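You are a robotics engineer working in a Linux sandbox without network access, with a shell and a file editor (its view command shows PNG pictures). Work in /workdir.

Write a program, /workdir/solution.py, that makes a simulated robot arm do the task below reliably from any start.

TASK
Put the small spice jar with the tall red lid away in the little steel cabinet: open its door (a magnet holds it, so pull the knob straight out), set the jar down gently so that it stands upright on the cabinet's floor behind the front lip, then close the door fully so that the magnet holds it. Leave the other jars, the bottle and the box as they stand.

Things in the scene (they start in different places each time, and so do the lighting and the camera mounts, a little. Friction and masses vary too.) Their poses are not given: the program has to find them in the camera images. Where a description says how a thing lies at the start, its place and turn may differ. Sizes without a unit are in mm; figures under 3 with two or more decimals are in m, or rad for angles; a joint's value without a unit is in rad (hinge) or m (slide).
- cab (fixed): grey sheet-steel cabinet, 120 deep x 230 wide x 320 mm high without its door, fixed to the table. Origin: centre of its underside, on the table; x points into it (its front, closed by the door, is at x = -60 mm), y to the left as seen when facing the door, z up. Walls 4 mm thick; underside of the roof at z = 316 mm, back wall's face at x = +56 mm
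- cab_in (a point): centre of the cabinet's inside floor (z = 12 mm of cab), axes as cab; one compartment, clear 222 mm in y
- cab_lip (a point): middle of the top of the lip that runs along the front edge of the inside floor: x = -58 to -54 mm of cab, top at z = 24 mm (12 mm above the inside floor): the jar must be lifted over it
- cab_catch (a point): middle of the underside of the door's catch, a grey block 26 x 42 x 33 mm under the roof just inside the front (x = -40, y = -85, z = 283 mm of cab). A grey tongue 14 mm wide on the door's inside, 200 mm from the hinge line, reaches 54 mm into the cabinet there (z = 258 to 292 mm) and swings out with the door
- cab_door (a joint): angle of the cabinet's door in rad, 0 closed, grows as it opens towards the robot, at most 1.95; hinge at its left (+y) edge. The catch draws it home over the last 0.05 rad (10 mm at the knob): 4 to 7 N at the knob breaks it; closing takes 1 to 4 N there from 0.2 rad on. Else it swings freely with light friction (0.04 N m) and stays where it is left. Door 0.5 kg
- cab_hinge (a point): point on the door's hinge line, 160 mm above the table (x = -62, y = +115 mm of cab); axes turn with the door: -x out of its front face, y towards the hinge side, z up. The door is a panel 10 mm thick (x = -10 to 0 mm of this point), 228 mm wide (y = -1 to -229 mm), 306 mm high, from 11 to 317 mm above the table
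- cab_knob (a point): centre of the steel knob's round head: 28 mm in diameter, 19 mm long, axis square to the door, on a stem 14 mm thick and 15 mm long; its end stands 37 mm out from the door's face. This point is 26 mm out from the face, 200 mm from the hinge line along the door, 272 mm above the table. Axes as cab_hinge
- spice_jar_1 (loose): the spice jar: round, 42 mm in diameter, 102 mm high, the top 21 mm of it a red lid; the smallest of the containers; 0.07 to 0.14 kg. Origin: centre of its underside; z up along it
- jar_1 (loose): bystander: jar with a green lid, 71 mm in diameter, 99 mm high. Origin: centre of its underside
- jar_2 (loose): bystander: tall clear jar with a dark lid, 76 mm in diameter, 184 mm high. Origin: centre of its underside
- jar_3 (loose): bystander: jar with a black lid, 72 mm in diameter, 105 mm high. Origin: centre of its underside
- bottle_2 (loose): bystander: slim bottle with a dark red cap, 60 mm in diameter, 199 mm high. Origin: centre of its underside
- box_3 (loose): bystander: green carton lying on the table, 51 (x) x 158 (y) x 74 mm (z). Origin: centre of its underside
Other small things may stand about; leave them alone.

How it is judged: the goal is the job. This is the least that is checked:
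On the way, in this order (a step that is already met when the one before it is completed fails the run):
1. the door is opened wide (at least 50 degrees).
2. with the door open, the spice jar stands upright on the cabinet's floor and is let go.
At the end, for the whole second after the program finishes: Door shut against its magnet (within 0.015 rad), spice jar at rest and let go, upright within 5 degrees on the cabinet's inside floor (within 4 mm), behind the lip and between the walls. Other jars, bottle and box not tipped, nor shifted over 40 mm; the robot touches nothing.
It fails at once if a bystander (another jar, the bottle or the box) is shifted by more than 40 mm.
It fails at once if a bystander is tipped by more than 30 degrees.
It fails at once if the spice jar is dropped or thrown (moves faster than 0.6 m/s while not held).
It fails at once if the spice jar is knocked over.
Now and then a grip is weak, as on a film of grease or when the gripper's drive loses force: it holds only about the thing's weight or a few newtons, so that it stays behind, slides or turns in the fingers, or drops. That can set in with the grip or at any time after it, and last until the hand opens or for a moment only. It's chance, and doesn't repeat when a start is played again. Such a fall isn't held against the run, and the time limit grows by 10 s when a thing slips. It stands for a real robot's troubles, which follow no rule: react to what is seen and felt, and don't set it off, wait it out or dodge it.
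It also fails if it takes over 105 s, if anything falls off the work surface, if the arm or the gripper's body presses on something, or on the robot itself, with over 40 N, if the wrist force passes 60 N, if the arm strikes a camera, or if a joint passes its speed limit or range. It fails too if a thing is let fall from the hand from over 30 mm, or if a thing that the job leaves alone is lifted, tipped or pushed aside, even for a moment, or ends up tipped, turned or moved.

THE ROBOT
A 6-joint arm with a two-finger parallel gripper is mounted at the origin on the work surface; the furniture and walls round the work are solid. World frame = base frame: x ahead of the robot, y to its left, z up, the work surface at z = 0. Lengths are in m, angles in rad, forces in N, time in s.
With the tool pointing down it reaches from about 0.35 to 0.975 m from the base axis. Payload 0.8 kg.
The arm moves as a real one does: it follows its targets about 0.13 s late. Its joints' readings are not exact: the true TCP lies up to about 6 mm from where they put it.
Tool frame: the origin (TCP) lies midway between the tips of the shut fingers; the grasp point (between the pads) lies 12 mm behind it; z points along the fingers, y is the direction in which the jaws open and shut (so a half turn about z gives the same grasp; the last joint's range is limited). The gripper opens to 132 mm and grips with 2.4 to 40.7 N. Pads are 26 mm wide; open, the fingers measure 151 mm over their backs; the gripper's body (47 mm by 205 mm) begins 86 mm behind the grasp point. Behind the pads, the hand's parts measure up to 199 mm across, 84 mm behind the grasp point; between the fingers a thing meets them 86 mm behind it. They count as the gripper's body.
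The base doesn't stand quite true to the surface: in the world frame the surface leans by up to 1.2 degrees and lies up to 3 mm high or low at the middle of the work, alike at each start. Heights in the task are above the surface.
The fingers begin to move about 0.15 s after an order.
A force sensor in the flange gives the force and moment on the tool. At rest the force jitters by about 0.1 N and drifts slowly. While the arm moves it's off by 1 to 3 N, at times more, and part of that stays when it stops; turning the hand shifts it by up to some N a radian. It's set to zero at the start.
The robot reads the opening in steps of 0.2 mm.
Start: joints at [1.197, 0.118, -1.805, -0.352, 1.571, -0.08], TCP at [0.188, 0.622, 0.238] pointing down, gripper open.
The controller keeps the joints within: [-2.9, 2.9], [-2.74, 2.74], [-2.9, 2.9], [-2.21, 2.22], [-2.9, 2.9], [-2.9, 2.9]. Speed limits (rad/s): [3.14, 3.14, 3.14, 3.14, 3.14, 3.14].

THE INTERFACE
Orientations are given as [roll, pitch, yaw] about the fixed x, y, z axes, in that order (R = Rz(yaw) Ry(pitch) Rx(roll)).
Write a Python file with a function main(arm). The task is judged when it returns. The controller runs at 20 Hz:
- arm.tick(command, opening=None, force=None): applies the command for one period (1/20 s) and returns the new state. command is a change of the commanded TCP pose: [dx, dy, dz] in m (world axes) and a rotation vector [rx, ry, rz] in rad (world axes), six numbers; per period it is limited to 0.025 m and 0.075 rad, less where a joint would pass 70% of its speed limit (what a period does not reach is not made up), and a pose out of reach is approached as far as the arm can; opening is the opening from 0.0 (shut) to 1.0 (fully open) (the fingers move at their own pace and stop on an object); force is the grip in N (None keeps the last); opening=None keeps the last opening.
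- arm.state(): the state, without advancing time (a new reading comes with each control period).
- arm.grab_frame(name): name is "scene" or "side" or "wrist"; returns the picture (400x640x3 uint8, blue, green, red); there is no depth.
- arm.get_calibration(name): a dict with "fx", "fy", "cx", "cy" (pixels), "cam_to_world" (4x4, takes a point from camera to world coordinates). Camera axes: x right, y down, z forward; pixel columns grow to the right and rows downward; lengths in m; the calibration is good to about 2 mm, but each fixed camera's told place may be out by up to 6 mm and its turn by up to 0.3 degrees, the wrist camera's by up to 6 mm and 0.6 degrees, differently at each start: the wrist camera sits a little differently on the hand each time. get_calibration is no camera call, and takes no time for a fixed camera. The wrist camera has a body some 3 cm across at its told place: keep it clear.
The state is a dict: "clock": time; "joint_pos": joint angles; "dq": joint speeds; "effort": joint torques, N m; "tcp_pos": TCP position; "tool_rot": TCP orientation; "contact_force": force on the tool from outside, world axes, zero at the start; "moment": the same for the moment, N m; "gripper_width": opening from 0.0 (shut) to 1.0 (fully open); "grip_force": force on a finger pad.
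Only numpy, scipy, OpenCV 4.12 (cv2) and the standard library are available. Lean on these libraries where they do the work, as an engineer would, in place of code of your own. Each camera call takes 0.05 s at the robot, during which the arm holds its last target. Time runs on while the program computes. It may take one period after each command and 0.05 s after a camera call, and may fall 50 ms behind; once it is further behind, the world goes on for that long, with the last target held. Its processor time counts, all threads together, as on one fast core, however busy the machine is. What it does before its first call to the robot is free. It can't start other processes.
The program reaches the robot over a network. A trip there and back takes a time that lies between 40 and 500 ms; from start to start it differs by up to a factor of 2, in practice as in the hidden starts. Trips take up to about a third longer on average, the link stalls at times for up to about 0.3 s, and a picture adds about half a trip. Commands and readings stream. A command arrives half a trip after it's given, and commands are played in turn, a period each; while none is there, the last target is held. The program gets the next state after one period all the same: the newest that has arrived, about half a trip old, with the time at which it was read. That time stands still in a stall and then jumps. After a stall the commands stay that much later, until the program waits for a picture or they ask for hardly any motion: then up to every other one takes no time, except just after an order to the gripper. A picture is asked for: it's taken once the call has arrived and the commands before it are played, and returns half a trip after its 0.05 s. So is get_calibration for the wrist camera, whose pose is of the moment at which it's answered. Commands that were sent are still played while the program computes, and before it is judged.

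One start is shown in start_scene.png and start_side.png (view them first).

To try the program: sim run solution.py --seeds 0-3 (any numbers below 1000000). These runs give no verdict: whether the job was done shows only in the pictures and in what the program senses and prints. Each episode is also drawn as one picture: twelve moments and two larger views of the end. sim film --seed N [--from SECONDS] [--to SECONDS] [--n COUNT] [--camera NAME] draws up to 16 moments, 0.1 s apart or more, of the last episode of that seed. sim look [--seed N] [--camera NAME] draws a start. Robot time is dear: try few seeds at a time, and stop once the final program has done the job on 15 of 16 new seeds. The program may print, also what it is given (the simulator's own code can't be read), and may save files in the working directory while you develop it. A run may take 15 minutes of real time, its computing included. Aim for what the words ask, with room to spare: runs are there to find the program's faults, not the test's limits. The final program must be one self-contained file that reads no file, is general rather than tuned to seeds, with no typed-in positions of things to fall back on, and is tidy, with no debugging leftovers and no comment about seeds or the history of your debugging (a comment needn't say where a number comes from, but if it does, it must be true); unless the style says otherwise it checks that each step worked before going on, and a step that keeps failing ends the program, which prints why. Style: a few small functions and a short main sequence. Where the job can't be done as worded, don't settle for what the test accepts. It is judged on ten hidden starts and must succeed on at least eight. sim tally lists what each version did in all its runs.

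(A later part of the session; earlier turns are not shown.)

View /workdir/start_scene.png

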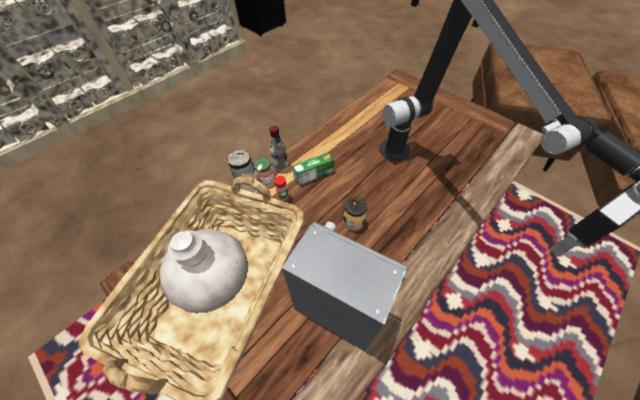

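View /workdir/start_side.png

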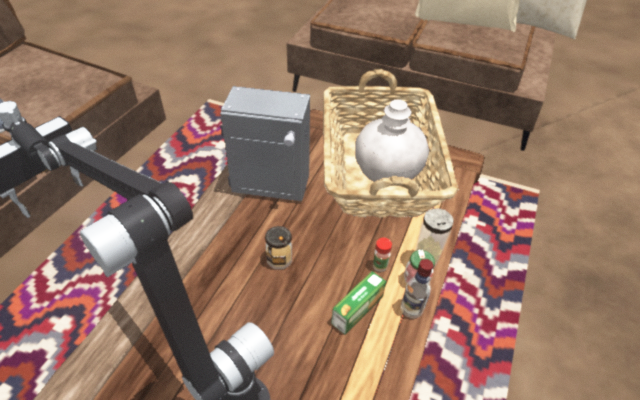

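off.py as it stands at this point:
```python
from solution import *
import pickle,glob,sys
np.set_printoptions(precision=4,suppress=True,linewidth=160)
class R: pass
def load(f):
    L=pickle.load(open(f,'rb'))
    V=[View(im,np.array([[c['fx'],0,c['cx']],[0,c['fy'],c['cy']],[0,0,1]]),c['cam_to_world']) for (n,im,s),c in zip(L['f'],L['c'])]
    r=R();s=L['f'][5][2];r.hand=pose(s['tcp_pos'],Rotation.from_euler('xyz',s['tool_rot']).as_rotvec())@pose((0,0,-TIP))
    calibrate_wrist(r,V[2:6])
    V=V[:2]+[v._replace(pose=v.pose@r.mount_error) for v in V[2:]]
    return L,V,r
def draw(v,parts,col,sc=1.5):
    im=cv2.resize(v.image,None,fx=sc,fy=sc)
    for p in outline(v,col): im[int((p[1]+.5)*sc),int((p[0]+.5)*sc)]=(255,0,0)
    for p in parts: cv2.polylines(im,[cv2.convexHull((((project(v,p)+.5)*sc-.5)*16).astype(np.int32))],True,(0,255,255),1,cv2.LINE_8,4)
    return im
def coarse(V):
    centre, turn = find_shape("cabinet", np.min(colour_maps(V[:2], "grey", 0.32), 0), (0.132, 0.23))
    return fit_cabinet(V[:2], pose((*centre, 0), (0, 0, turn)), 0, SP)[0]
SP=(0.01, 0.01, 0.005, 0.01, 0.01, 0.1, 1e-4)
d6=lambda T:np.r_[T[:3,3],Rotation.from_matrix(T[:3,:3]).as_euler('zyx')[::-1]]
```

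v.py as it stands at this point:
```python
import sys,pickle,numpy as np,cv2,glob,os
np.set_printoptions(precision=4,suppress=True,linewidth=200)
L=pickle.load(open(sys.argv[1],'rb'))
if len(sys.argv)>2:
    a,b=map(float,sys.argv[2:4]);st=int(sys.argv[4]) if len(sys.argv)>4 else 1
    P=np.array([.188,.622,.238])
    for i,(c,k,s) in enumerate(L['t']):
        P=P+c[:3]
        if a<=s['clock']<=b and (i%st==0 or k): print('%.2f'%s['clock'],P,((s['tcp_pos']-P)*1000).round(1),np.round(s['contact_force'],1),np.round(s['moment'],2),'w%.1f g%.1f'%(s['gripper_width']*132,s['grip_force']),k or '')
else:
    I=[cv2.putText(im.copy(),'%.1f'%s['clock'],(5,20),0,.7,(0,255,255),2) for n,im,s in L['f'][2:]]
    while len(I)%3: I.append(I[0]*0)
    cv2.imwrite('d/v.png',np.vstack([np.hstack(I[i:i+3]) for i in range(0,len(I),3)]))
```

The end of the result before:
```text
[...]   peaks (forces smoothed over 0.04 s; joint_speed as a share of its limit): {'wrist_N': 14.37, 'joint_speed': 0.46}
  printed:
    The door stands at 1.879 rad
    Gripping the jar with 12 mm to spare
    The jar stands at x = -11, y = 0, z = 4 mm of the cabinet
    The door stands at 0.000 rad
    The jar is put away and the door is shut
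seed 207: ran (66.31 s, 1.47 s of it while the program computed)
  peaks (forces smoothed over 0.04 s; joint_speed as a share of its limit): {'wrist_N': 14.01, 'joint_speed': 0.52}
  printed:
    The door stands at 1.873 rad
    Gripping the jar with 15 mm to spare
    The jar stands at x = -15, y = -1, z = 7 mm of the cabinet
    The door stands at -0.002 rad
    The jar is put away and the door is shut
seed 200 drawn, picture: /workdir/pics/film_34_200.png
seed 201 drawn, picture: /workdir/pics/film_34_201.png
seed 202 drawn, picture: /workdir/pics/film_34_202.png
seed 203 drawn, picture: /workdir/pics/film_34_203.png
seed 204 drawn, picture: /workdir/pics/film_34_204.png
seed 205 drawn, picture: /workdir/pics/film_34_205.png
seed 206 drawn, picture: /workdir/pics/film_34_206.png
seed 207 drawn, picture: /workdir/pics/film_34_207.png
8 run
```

```bash
cd /workdir; sim run solution.py --seeds 208-215 | grep -v drawn; sim film --seed 200 --from 0 --to 200 --n 2 --camera side
```

View /workdir/pics/film_34_206.png

```text
seed 208: ran (86.53 s, 2.15 s of it while the program computed)
  peaks (forces smoothed over 0.04 s; joint_speed as a share of its limit): {'wrist_N': 9.86, 'joint_speed': 0.43}
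  printed:
    The door stands at 1.873 rad
    Gripping the jar with 14 mm to spare
    With the jar: the jar slips in the grip
    Gripping the jar with 11 mm to spare
    The jar stands at x = -15, y = -0, z = 8 mm of the cabinet
    The door stands at -0.002 rad
    The jar is put away and the door is shut
seed 209: ran (67.15 s, 1.36 s of it while the program computed)
  peaks (forces smoothed over 0.04 s; joint_speed as a share of its limit): {'wrist_N': 14.11, 'joint_speed': 0.51}
  printed:
    The door stands at 1.876 rad
    Gripping the jar with 15 mm to spare
    The jar stands at x = -16, y = -1, z = 8 mm of the cabinet
    The door stands at -0.000 rad
    The jar is put away and the door is shut
seed 210: ran (66.75 s, 1.34 s of it while the program computed)
  peaks (forces smoothed over 0.04 s; joint_speed as a share of its limit): {'wrist_N': 11.7, 'joint_speed': 0.43}
  printed:
    The door stands at 1.870 rad
    Gripping the jar with 18 mm to spare
    The jar stands at x = -16, y = -1, z = 7 mm of the cabinet
    The door stands at -0.004 rad
    The jar is put away and the door is shut
seed 211: ran (62.43 s, 1.27 s of it while the program computed)
  peaks (forces smoothed over 0.04 s; joint_speed as a share of its limit): {'wrist_N': 15.2, 'joint_speed': 0.5}
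  printed:
    The door stands at 1.877 rad
    Gripping the jar with 16 mm to spare
    The jar stands at x = -14, y = -1, z = 7 mm of the cabinet
    The door stands at 0.003 rad
    The jar is put away and the door is shut
seed 212: ran (65.01 s, 1.27 s of it while the program computed)
  peaks (forces smoothed over 0.04 s; joint_speed as a share of its limit): {'wrist_N': 16.75, 'joint_speed': 0.59}
  printed:
    The door stands at 1.868 rad
    Gripping the jar with 16 mm to spare
    The jar stands at x = -15, y = -0, z = 8 mm of the cabinet
    The door stands at 0.003 rad
    The jar is put away and the door is shut
seed 213: ran (66.2 s, 1.36 s of it while the program computed)
  peaks (forces smoothed over 0.04 s; joint_speed as a share of its limit): {'wrist_N': 11.19, 'joint_speed': 0.49}
  printed:
    The door stands at 1.874 rad
    Gripping the jar with 19 mm to spare
    The jar stands at x = -16, y = -1, z = 7 mm of the cabinet
    The door stands at -0.002 rad
    The jar is put away and the door is shut
seed 214: ran (66.43 s, 1.3 s of it while the program computed)
  peaks (forces smoothed over 0.04 s; joint_speed as a share of its limit): {'wrist_N': 16.16, 'joint_speed': 0.49}
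  printed:
    The door stands at 1.889 rad
    Gripping the jar with 13 mm to spare
    The jar stands at x = -15, y = -1, z = 8 mm of the cabinet
    The door stands at -0.001 rad
    The jar is put away and the door is shut
seed 215: ran (64.46 s, 1.32 s of it while the program computed)
  peaks (forces smoothed over 0.04 s; joint_speed as a share of its limit): {'wrist_N': 18.81, 'joint_speed': 0.54}
  printed:
    The door stands at 1.884 rad
    Gripping the jar with 17 mm to spare
    The jar stands at x = -14, y = -1, z = 8 mm of the cabinet
    The door stands at -0.000 rad
    The jar is put away and the door is shut
8 run
picture: /workdir/pics/part_1_200.png
```

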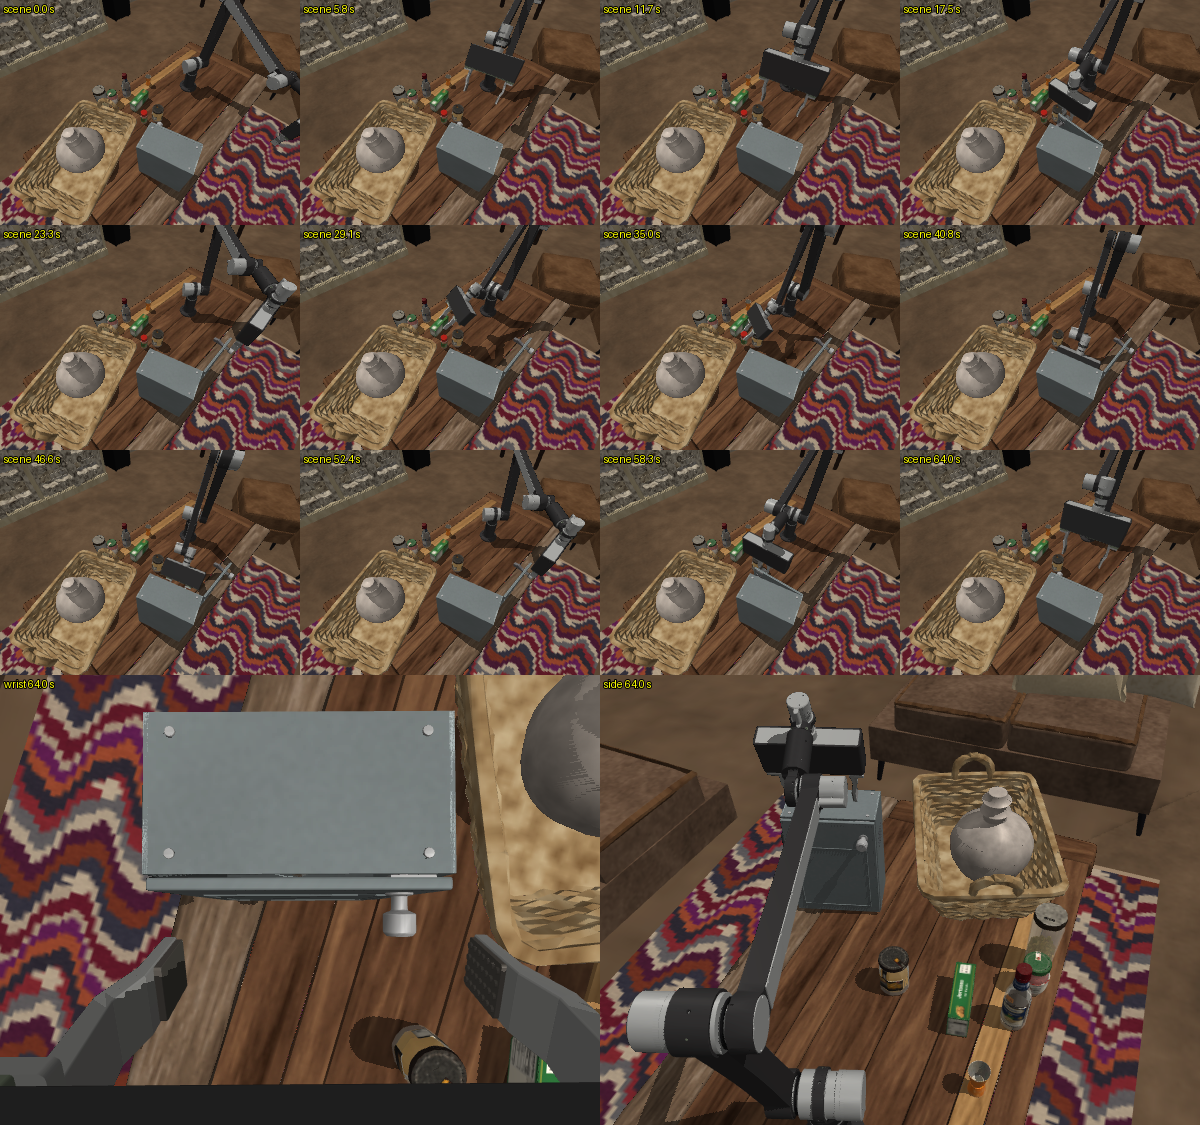

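```bash
cd /workdir; python3 - <<'E'
import subprocess,cv2,numpy as np
o=[]
for s in range(200,216):
    p=subprocess.run(f'sim film --seed {s} --from 0 --to 200 --n 2 --camera side',shell=True,capture_output=True,text=True).stdout.split()[-1]
    im=cv2.imread(p)
    if s==200: print(im.shape)
    h,w=im.shape[:2]; w=h*4//3
    a,b=im[:,:w],im[:,w:2*w]
    d=np.clip(cv2.absdiff(a,b).astype(int)*3,0,255).astype(np.uint8)
    c=lambda x:cv2.resize(x[int(h*.42):,int(w*.33):int(w*.85)],(230,200))
    o.append(np.hstack([c(b),c(d)]))
cv2.imwrite('d/v.png',np.vstack([np.hstack(o[i:i+4]) for i in range(0,16,4)]))
E
sim film --seed 208 --from 33 --to 48 --n 16 --camera wrist; sim tally solution.py
```

View /workdir/d/v.png

```text
(450, 1200, 3)
picture: /workdir/pics/part_18_208.png
version 1, probe.py: 1 runs, on seeds 0; peak wrist force 4 N, highest fall 0 mm, largest shift of a thing to be left alone 0 mm
version 2, probe2.py: 4 runs, on seeds 11,15,20,26; peak wrist force 2 N, highest fall 0 mm, largest shift of a thing to be left alone 1 mm
version 3, dev.py: 1 runs, on seeds 11; peak wrist force 26 N, highest fall 0 mm, largest shift of a thing to be left alone 19 mm
version 4, dev.py: 4 runs, on seeds 11,15,20,26; peak wrist force 21 N, highest fall 0 mm, largest shift of a thing to be left alone 2 mm
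version 5, dev.py: 8 runs, on seeds 100-107; peak wrist force 20 N, highest fall 0 mm, largest shift of a thing to be left alone 147 mm
version 6, inj_knob.py: 1 runs, on seeds 106; peak wrist force 20 N, highest fall 0 mm, largest shift of a thing to be left alone 2 mm
version 7, inj_weak.py: 1 runs, on seeds 108; peak wrist force 15 N, highest fall 0 mm, largest shift of a thing to be left alone 1 mm
version 8, inj_stay.py: 1 runs, on seeds 109; peak wrist force 51 N, highest fall 0 mm, largest shift of a thing to be left alone 1 mm
version 9, inj_drop.py: 1 runs, on seeds 110; peak wrist force 12 N, highest fall 16 mm, largest shift of a thing to be left alone 2 mm
version 10, dev.py: 4 runs, on seeds 106,109,111-112; peak wrist force 20 N, highest fall 0 mm, largest shift of a thing to be left alone 2 mm
version 11, solution.py as it stands: 16 runs, on seeds 200-215; peak wrist force 19 N, highest fall 0 mm, largest shift of a thing to be left alone 2 mm
```

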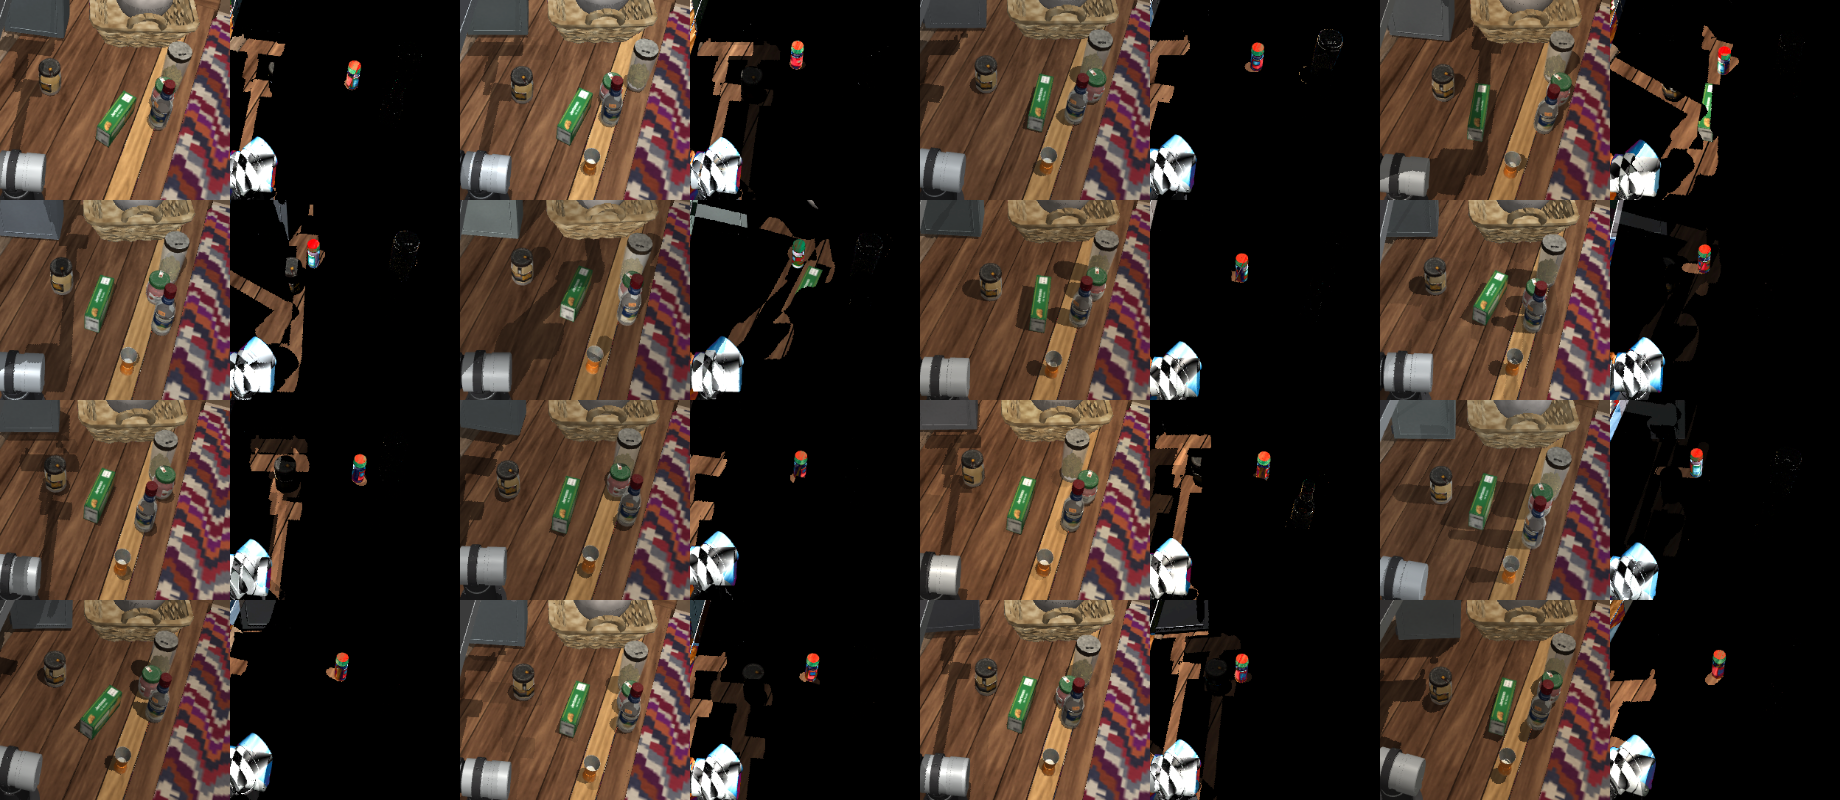

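```bash
cd /workdir; cat > a14.py <<'E'
from off import *
for f in sorted(glob.glob('d/r_*')):
    L,V,r=load(f);cab=fit_cabinet([V[2],V[5]],coarse(V),0,SP,r.fingers)[0];ob=map_obstacles(V[3:5],V[1],V[0],cab)[:5]
    G=[];T=[]
    for c,k,s in L['t'][::3]:
        h=pose(s['tcp_pos'],Rotation.from_euler('xyz',s['tool_rot']).as_rotvec())@pose((0,0,-TIP));G.append(clearances([h],ob)[0]);T.append(s['clock'])
    G=np.array(G);i,j=np.unravel_index(G.argmin(),G.shape);print(f[4:-3],(G.min(0)*1000).round(),'t',round(T[i],1),list(BYSTANDERS)[j])
E
python3 a14.py; python3 - <<'E'
import cv2,numpy as np
cv2.imwrite('/workdir/d/v.png',np.vstack([np.hstack([cv2.imread(f'/workdir/pics/film_18_{s}.png')[825:,750:1200] for s in r]) for r in (range(100,104),range(104,108))]))
E
```

View /workdir/d/v.png

View /workdir/pics/part_18_208.png

```text
18769001 [ 76. 148. 206.  16. 146.] t 38.6 black-lidded jar
18902278 [ 25.  14. 133.  26.  34.] t 35.6 green-lidded jar
18907521 [ 69. 136. 194.  18. 137.] t 34.0 black-lidded jar
18908831 [ 53. 161. 165.  31. 148.] t 30.9 black-lidded jar
18912036 [47. 40. 17. 21. 43.] t 33.4 tall jar
19220306 [50. 25.  9. 28. 12.] t 32.0 tall jar
19220679 [30. 38. 31. 61. 20.] t 33.6 bottle
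19222240 [ 45.  18. 106.  24.  88.] t 33.4 green-lidded jar
19233587 [55. 64. 46. 27. 55.] t 44.0 black-lidded jar
19288184 [170. 253. 259. 131. 115.] t 32.7 bottle
19309916 [ 39.  53. 165.  46.  54.] t 32.7 box
19321838 [ 39.  33. 124.  31.  65.] t 48.9 black-lidded jar
19325595 [ 36.  94. 135.  23.  98.] t 44.5 black-lidded jar
19643483 [50. 14. 11. 36. 36.] t 45.9 tall jar
19754138 [ 32. 106.  86.  25. 120.] t 62.3 black-lidded jar
19878863 [ 46. 112. 133.  31. 145.] t 72.4 black-lidded jar
19988894 [ 10. 122. 108.  21. 102.] t 30.3 box
20272738 [ 44.  95. 117.  30. 129.] t 46.3 black-lidded jar
20284163 [59. 64. 56. 36. 75.] t 38.1 black-lidded jar
20290200 [44. 13. 19. 32. 38.] t 36.3 green-lidded jar
20293582 [39. 80. 98. 22. 62.] t 46.9 black-lidded jar
```

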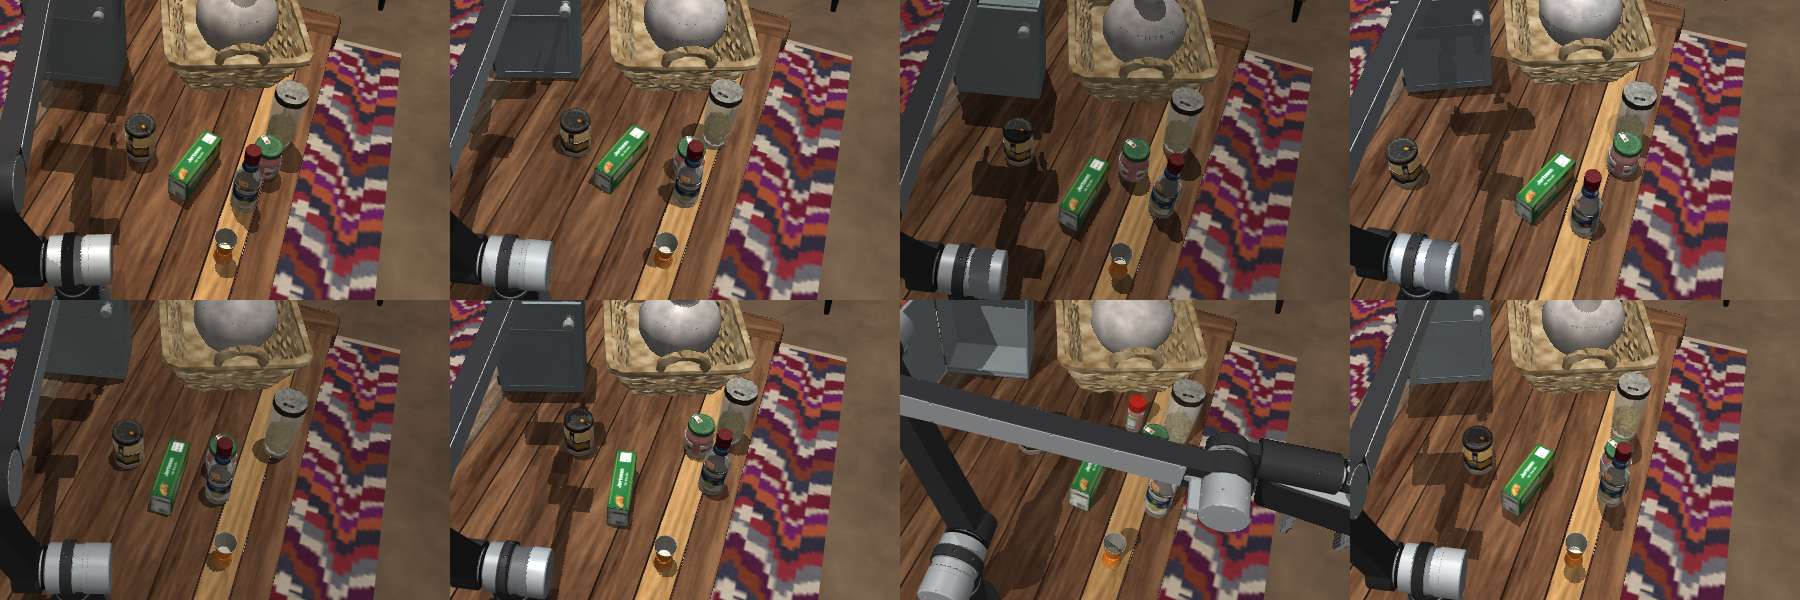

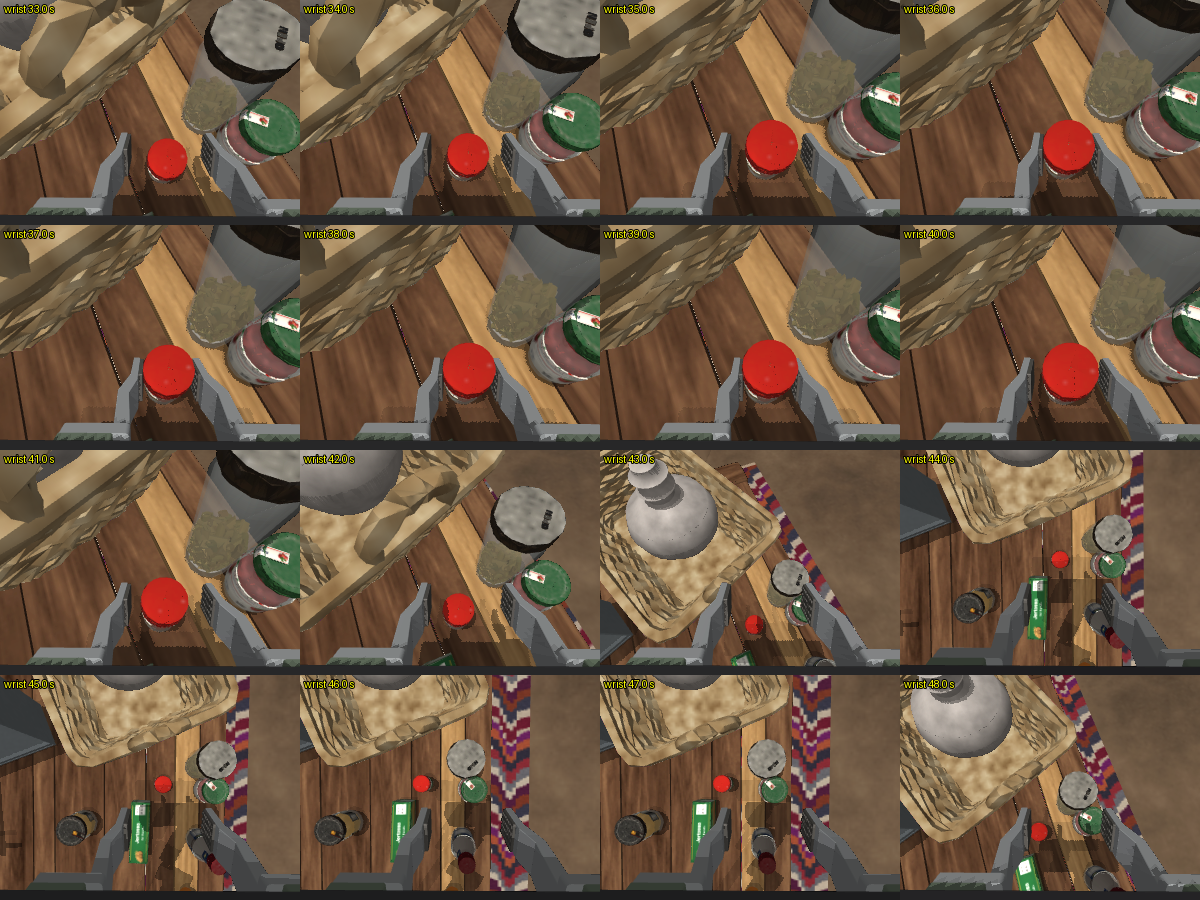

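```bash
cd /workdir; sim film --seed 103 --from 15 --to 24 --n 12 --camera side; python3 - <<'E'
from off import *
for f in sorted(glob.glob('d/r_*')):
    L,V,r=load(f);cab=fit_cabinet([V[2],V[5]],coarse(V),0,SP,r.fingers)[0];ob=map_obstacles(V[3:5],V[1],V[0],cab)[:5]
    d=ob[3].distance;iy,ix=np.unravel_index(d.argmin(),d.shape);p=in_frame(cab,np.r_[MAP_CORNER+CELL*np.array([ix,iy]),0])
    print(f[4:-3],p[:2],'gap to sweep',round(np.hypot(*(p-HINGE)[:2])-.2292-.036,3))
E
python3 v.py d/r_19233587.pk
```

View /workdir/d/v.png

```text
picture: /workdir/pics/part_19_103.png
18769001 [-0.1991 -0.1631] gap to sweep 0.045
18902278 [-0.3218 -0.1116] gap to sweep 0.08
18907521 [-0.1992 -0.1625] gap to sweep 0.044
18908831 [-0.2498 -0.1524] gap to sweep 0.062
18912036 [-0.2941 -0.0849] gap to sweep 0.041
19220306 [-0.2904 -0.117 ] gap to sweep 0.06
19220679 [-0.2654 -0.2188] gap to sweep 0.126
19222240 [-0.2513 -0.092 ] gap to sweep 0.015
19233587 [-0.2428 -0.0156] gap to sweep -0.042
19288184 [-0.2771 -0.1675] gap to sweep 0.09
19309916 [-0.3171 -0.1689] gap to sweep 0.116
19321838 [-0.2416 -0.1114] gap to sweep 0.024
19325595 [-0.3365 -0.0702] gap to sweep 0.066
19643483 [-0.2716 -0.1596] gap to sweep 0.08
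19754138 [-0.3358 -0.0885] gap to sweep 0.076
19878863 [-0.2281 -0.124 ] gap to sweep 0.026
19988894 [-0.3007 -0.0741] gap to sweep 0.039
20272738 [-0.2282 -0.1243] gap to sweep 0.026
20284163 [-0.2297 -0.1818] gap to sweep 0.076
20290200 [-0.2719 -0.1596] gap to sweep 0.08
20293582 [-0.2889 -0.0928] gap to sweep 0.042
```

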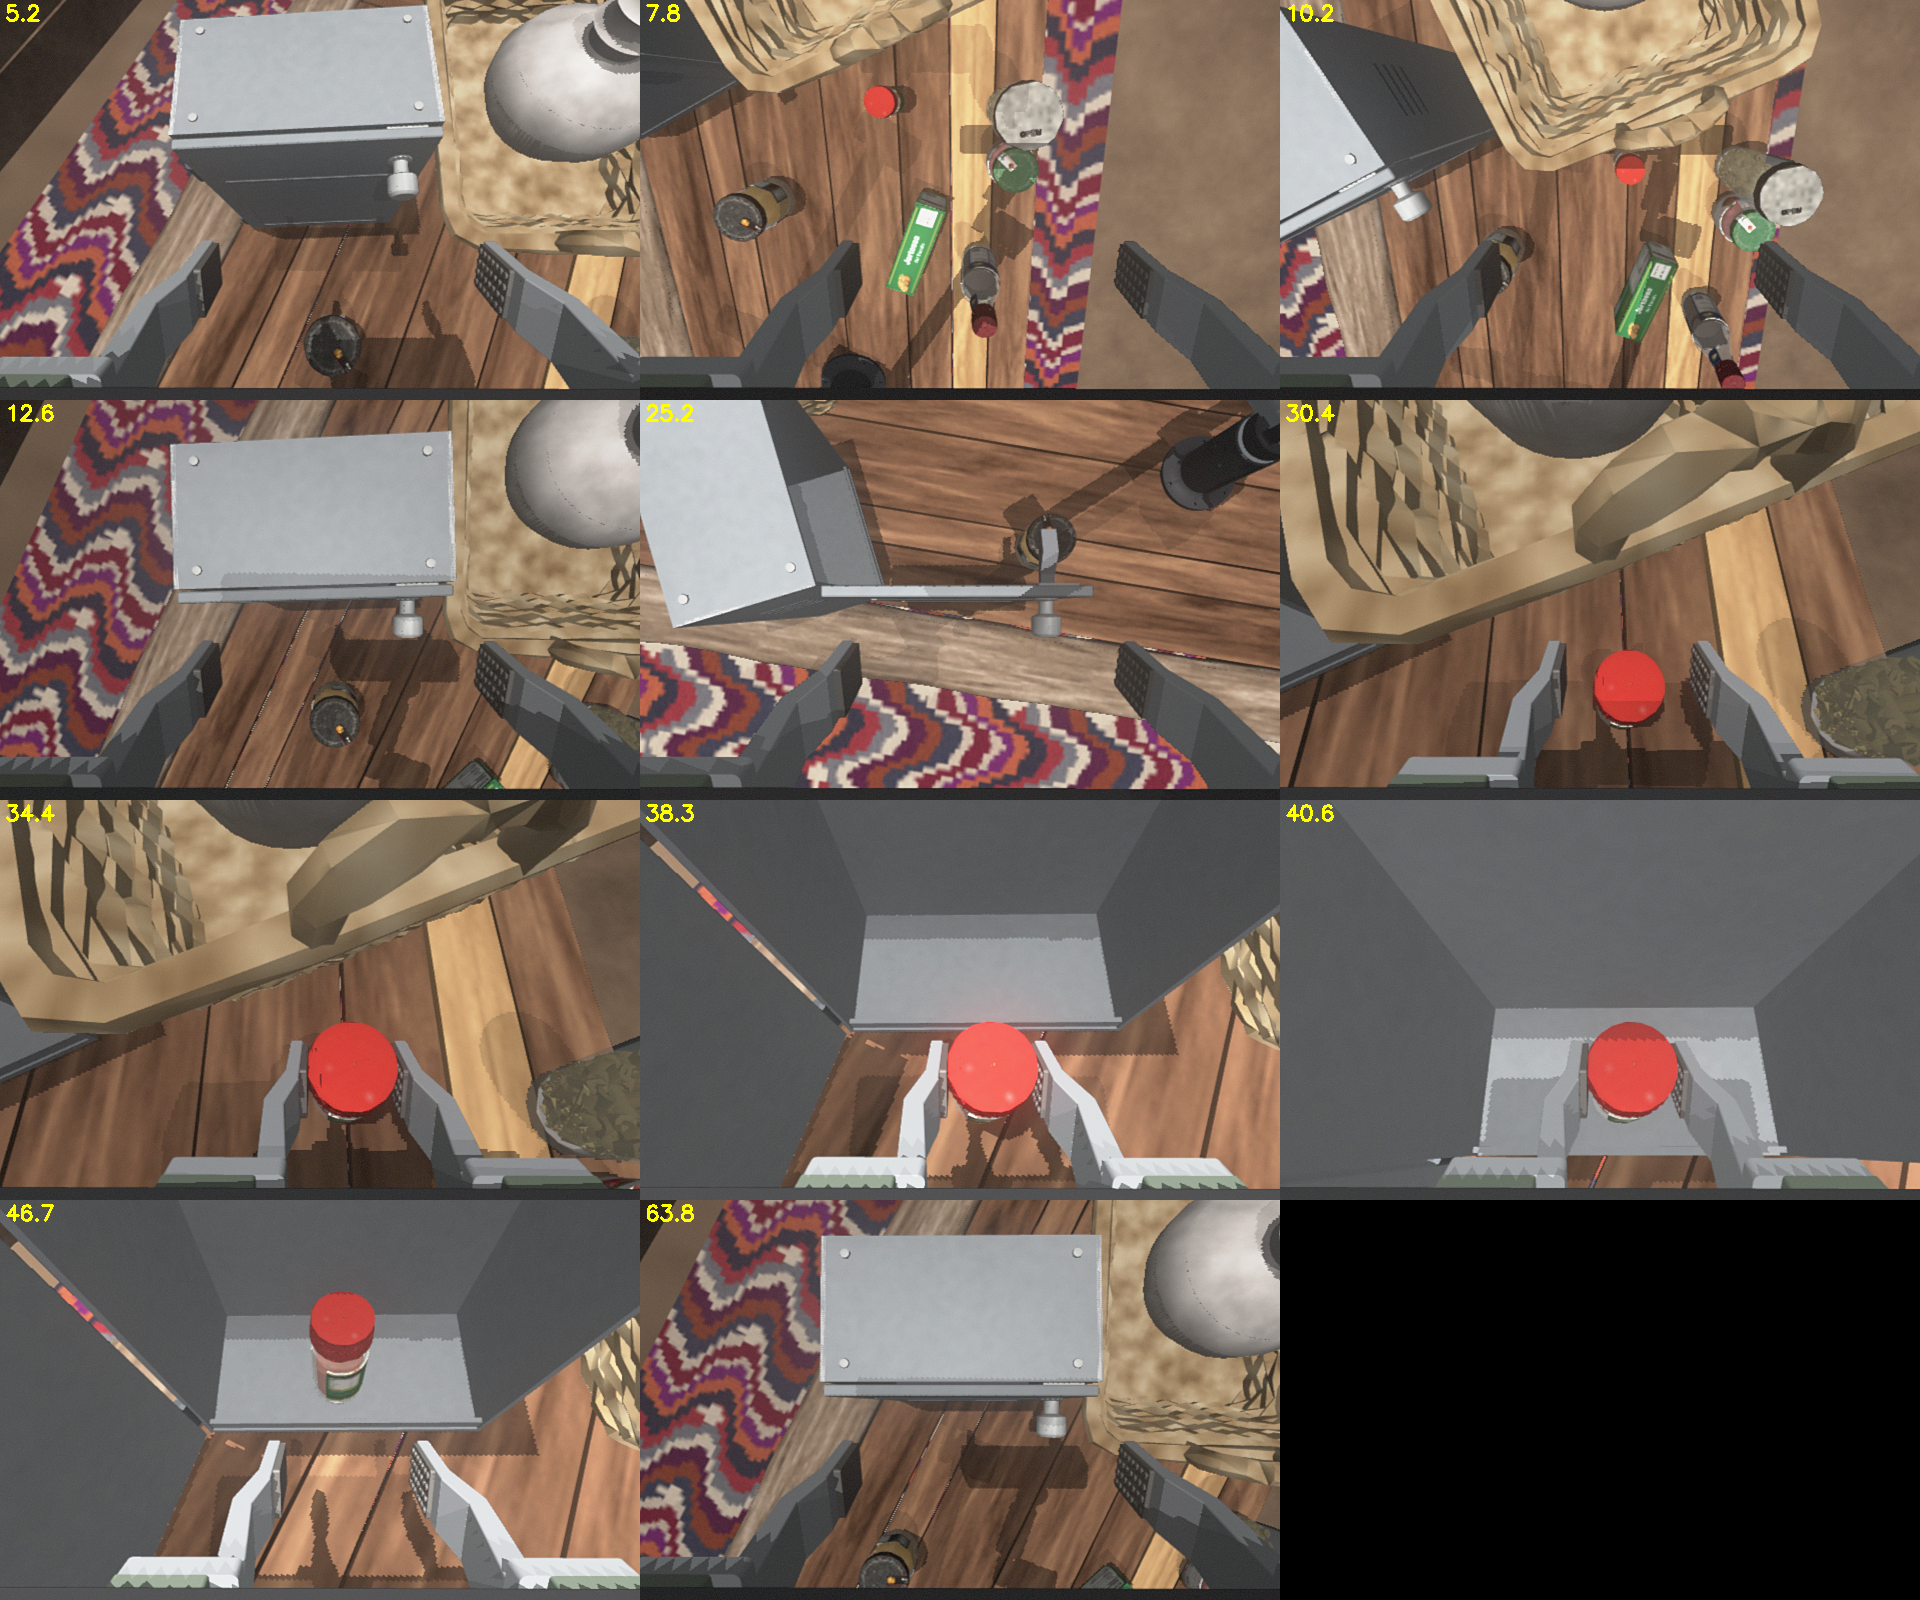

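```bash
cd /workdir; python3 - <<'E'
import cv2,numpy as np
a=cv2.imread('pics/film_6_11.png');b=cv2.imread('pics/film_10_11.png')
top=np.hstack([cv2.resize(x[800:1125,700:1200],None,fx=1.8,fy=1.8) for x in (a,b)])
fr=[cv2.resize(a[r*225+50:r*225+150,c*300+110:c*300+230],(300,250),interpolation=cv2.INTER_CUBIC) for r in range(3) for c in range(4)]
cv2.imwrite('d/v.png',np.vstack([top,np.hstack(fr[:6]),np.hstack(fr[6:])]))
E
python3 v.py d/r_18769001.pk 29.5 41 4
```

View /workdir/d/v.png

```text
29.87 [ 0.5104 -0.0061  0.1258] [-2.5  9.4  3. ] [-3.2  2.1 -1.1] [0.08 0.32 0.01] w63.9 g0.0 
30.06 [ 0.509  -0.005   0.1213] [-1.1  8.5  7. ] [-3.1  1.9 -0.9] [0.06 0.29 0.02] w63.9 g0.0 
30.26 [ 0.5088 -0.0048  0.1204] [-2.7  9.6  3. ] [-3.   2.2 -1.4] [0.08 0.33 0.01] w63.9 g0.0 
30.47 [ 0.5088 -0.0048  0.1143] [-2.8  9.7  8.2] [-2.9  2.2 -0.6] [0.08 0.31 0.02] w63.9 g0.0 
30.66 [ 0.5088 -0.0048  0.1003] [-2.9  9.7 17.4] [-3.4  1.8 -0.7] [0.07 0.32 0.02] w63.9 g0.0 
30.86 [ 0.5088 -0.0048  0.0852] [-3.9  9.7 18.8] [-3.7  2.2 -0.8] [0.07 0.31 0.02] w63.9 g0.0 
31.07 [ 0.5088 -0.0048  0.0768] [-6.3  9.7  9.5] [-2.9  1.9 -1.5] [0.08 0.32 0.01] w63.9 g0.0 
31.27 [ 0.5088 -0.0048  0.0758] [-5.   9.7  2.3] [-3.1  1.9 -1.2] [0.09 0.32 0.02] w63.9 g0.0 
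31.46 [ 0.5088 -0.0048  0.0758] [-3.4  9.7  1.7] [-3.1  2.4 -1.4] [0.07 0.32 0.02] w63.9 g0.0 
31.67 [ 0.5088 -0.0048  0.0758] [-3.   9.6  2. ] [-3.2  2.1 -1.6] [0.07 0.32 0.01] w63.9 g0.0 
31.86 [ 0.5088 -0.0048  0.0758] [-2.9  9.6  2.1] [-2.9  2.1 -1.5] [0.07 0.33 0.01] w63.9 g0.0 
32.07 [ 0.5088 -0.0048  0.0758] [-2.9  9.6  2.1] [-2.8  2.  -1.7] [0.07 0.33 0.02] w63.9 g0.0 
32.26 [ 0.5088 -0.0048  0.0758] [-2.9  9.6  2.1] [-2.6  1.9 -1. ] [0.08 0.32 0.01] w63.9 g0.0 
32.45 [ 0.5088 -0.0048  0.0758] [-2.9  9.6  2.1] [-3.   1.7 -1.6] [0.08 0.33 0.01] w63.9 g0.0 
32.64 [ 0.5088 -0.0048  0.0758] [-3.   9.6  1.8] [-3.   1.7 -1.1] [0.08 0.32 0.01] w63.9 g0.0 
32.76 [ 0.5088 -0.0048  0.0758] [-3.   9.6  1.7] [-3.1  2.  -1.1] [0.08 0.33 0.01] w63.9 g0.0 {'opening': 0.0, 'force': 25}
32.87 [ 0.5088 -0.0048  0.0758] [-3.   9.6  1.7] [-2.9  2.2 -1.5] [0.07 0.32 0.02] w63.9 g0.0 
33.06 [ 0.5088 -0.0048  0.0758] [-3.1  8.8  1.9] [-3.7  1.1 -1.2] [ 0.01  0.31 -0.03] w54.3 g0.1 
33.27 [ 0.5088 -0.0048  0.0758] [-3.   9.4  1.7] [-3.1  2.  -1.8] [ 0.05  0.31 -0.01] w41.4 g23.9 
33.46 [ 0.5088 -0.0048  0.0758] [-3.   9.4  1.7] [-3.1  1.9 -1.8] [ 0.06  0.32 -0.01] w41.4 g23.9 
33.66 [ 0.5088 -0.0048  0.0758] [-3.   9.4  1.7] [-2.7  1.8 -2.1] [0.05 0.32 0.  ] w41.4 g23.9 
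33.87 [ 0.5088 -0.0048  0.0758] [-3.   9.4  1.7] [-2.9  1.5 -2. ] [ 0.06  0.32 -0.  ] w41.4 g23.9 
34.06 [ 0.5088 -0.0048  0.0758] [-3.   9.4  1.7] [-3.1  1.6 -1.8] [ 0.06  0.32 -0.01] w41.4 g23.9 
34.26 [ 0.5088 -0.0048  0.0758] [-3.   9.4  1.7] [-2.7  1.7 -1.6] [ 0.06  0.31 -0.01] w41.4 g23.9 
34.45 [ 0.5088 -0.0048  0.0758] [-3.   9.4  1.7] [-3.1  1.8 -2.1] [ 0.06  0.32 -0.01] w41.4 g23.9 
34.67 [ 0.5088 -0.0048  0.0758] [-3.   9.4  1.7] [-3.2  1.4 -1.6] [ 0.06  0.32 -0.  ] w41.4 g23.9 
34.87 [ 0.5088 -0.0048  0.0758] [-3.   9.4  1.7] [-2.9  1.8 -1.6] [ 0.06  0.31 -0.  ] w41.4 g23.9 
35.38 [ 0.5088 -0.0048  0.0776] [-3.   9.4 -0.1] [-2.9  1.8 -1.7] [0.06 0.31 0.  ] w41.4 g23.9 
35.58 [ 0.5088 -0.0048  0.0904] [ -3.    9.5 -12.8] [-2.8  2.5 -2.4] [0.06 0.27 0.02] w41.4 g23.8 
35.78 [ 0.5088 -0.0048  0.1069] [ -0.8   9.8 -15.6] [-3.8  2.  -2.3] [0.12 0.42 0.02] w41.4 g24.0 
35.98 [ 0.5088 -0.0048  0.1137] [ 0.2 11.3 -5.9] [-2.9  1.8 -2.6] [0.12 0.41 0.03] w40.7 g25.1 
36.18 [ 0.5088 -0.0048  0.1138] [-1.5 13.4  2. ] [-3.2  1.8 -2.8] [0.11 0.42 0.03] w40.7 g25.1 
36.38 [ 0.5088 -0.0048  0.1138] [-2.6 12.   1.8] [-3.   2.3 -2.3] [0.09 0.43 0.02] w40.7 g25.1 
36.58 [ 0.5088 -0.0048  0.1138] [-2.9 10.4  1.8] [-2.8  2.3 -2.5] [0.1  0.43 0.01] w40.7 g25.1 
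36.77 [ 0.5088 -0.0048  0.1138] [-2.9  9.6  1.9] [-3.   2.  -2.4] [0.1  0.43 0.02] w40.7 g25.1 
36.98 [ 0.5088 -0.0048  0.1138] [-2.9  9.4  1.9] [-3.2  2.3 -2.8] [0.1  0.42 0.01] w40.7 g25.1 
37.18 [ 0.5088 -0.0048  0.1138] [-2.9  9.4  1.9] [-3.   2.1 -2.6] [0.1  0.43 0.02] w40.7 g25.1 
37.38 [ 0.5088 -0.0048  0.1138] [-2.9  9.3  1.9] [-2.7  2.3 -2.5] [0.11 0.42 0.02] w40.7 g25.1 
37.89 [ 0.5088 -0.0048  0.1138] [-2.9  9.2  1.9] [-3.3  2.5 -2.4] [0.1  0.43 0.01] w40.7 g25.1 
38.09 [ 0.5083 -0.0012  0.1138] [-2.4  5.7  1.9] [-3.1  2.6 -2.4] [0.1  0.42 0.02] w40.7 g25.1 
38.28 [0.5062 0.013  0.1138] [-0.7 -8.2  1.8] [-3.1  2.  -2.3] [0.1  0.41 0.01] w40.7 g25.1 
38.48 [0.5022 0.0397 0.1139] [  1.5 -23.2   1.2] [-2.2  2.4 -3.9] [0.12 0.42 0.04] w40.7 g25.1 
38.69 [0.4967 0.076  0.114 ] [  3.3 -31.3   1.6] [-2.7  1.  -2.6] [0.08 0.43 0.02] w40.7 g25.1 
38.88 [0.4905 0.1164 0.1142] [  4.3 -37.5   1.6] [-2.8  0.7 -2.8] [0.04 0.43 0.01] w40.7 g25.1 
39.09 [0.4846 0.1544 0.1143] [  2.2 -34.1   1.6] [-2.3 -0.4 -1. ] [-0.01  0.44  0.02] w40.7 g25.1 
39.28 [0.48   0.1838 0.1144] [ -1.7 -26.9   1.2] [-2.6  1.2 -1.1] [-0.04  0.45  0.02] w40.7 g25.1 
39.43 [0.4773 0.2012 0.1145] [ -2.9 -18.6   1.8] [-2.3  1.3 -2.4] [-0.08  0.45  0.01] w40.7 g25.1 
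39.69 [0.4764 0.207  0.1145] [-3.3  1.8  2.3] [-3.2  0.4 -1.9] [-0.11  0.43 -0.  ] w40.7 g25.1 
39.88 [0.4764 0.2072 0.1145] [-3.3  8.3  2. ] [-3.6  0.7 -2.6] [-0.09  0.43  0.02] w40.7 g25.1 
40.08 [0.4764 0.2072 0.1145] [-3.   9.4  1.9] [-3.3  0.5 -2.4] [-0.1   0.43  0.01] w40.7 g25.1 
40.28 [0.4764 0.2072 0.1145] [-2.9  9.4  1.9] [-3.2  0.3 -2.3] [-0.1   0.43  0.01] w40.7 g25.1 
40.49 [0.4764 0.2072 0.1145] [-2.9  9.5  1.9] [-3.1  0.6 -2.7] [-0.11  0.43  0.02] w40.7 g25.1 
40.68 [0.4764 0.2072 0.1145] [-2.9  9.5  1.9] [-3.3  0.6 -2.2] [-0.11  0.44  0.02] w40.7 g25.1 
40.88 [0.4764 0.2072 0.1145] [-2.9  9.5  1.9] [-3.1  0.3 -2.2] [-0.1   0.43  0.02] w40.7 g25.1
```

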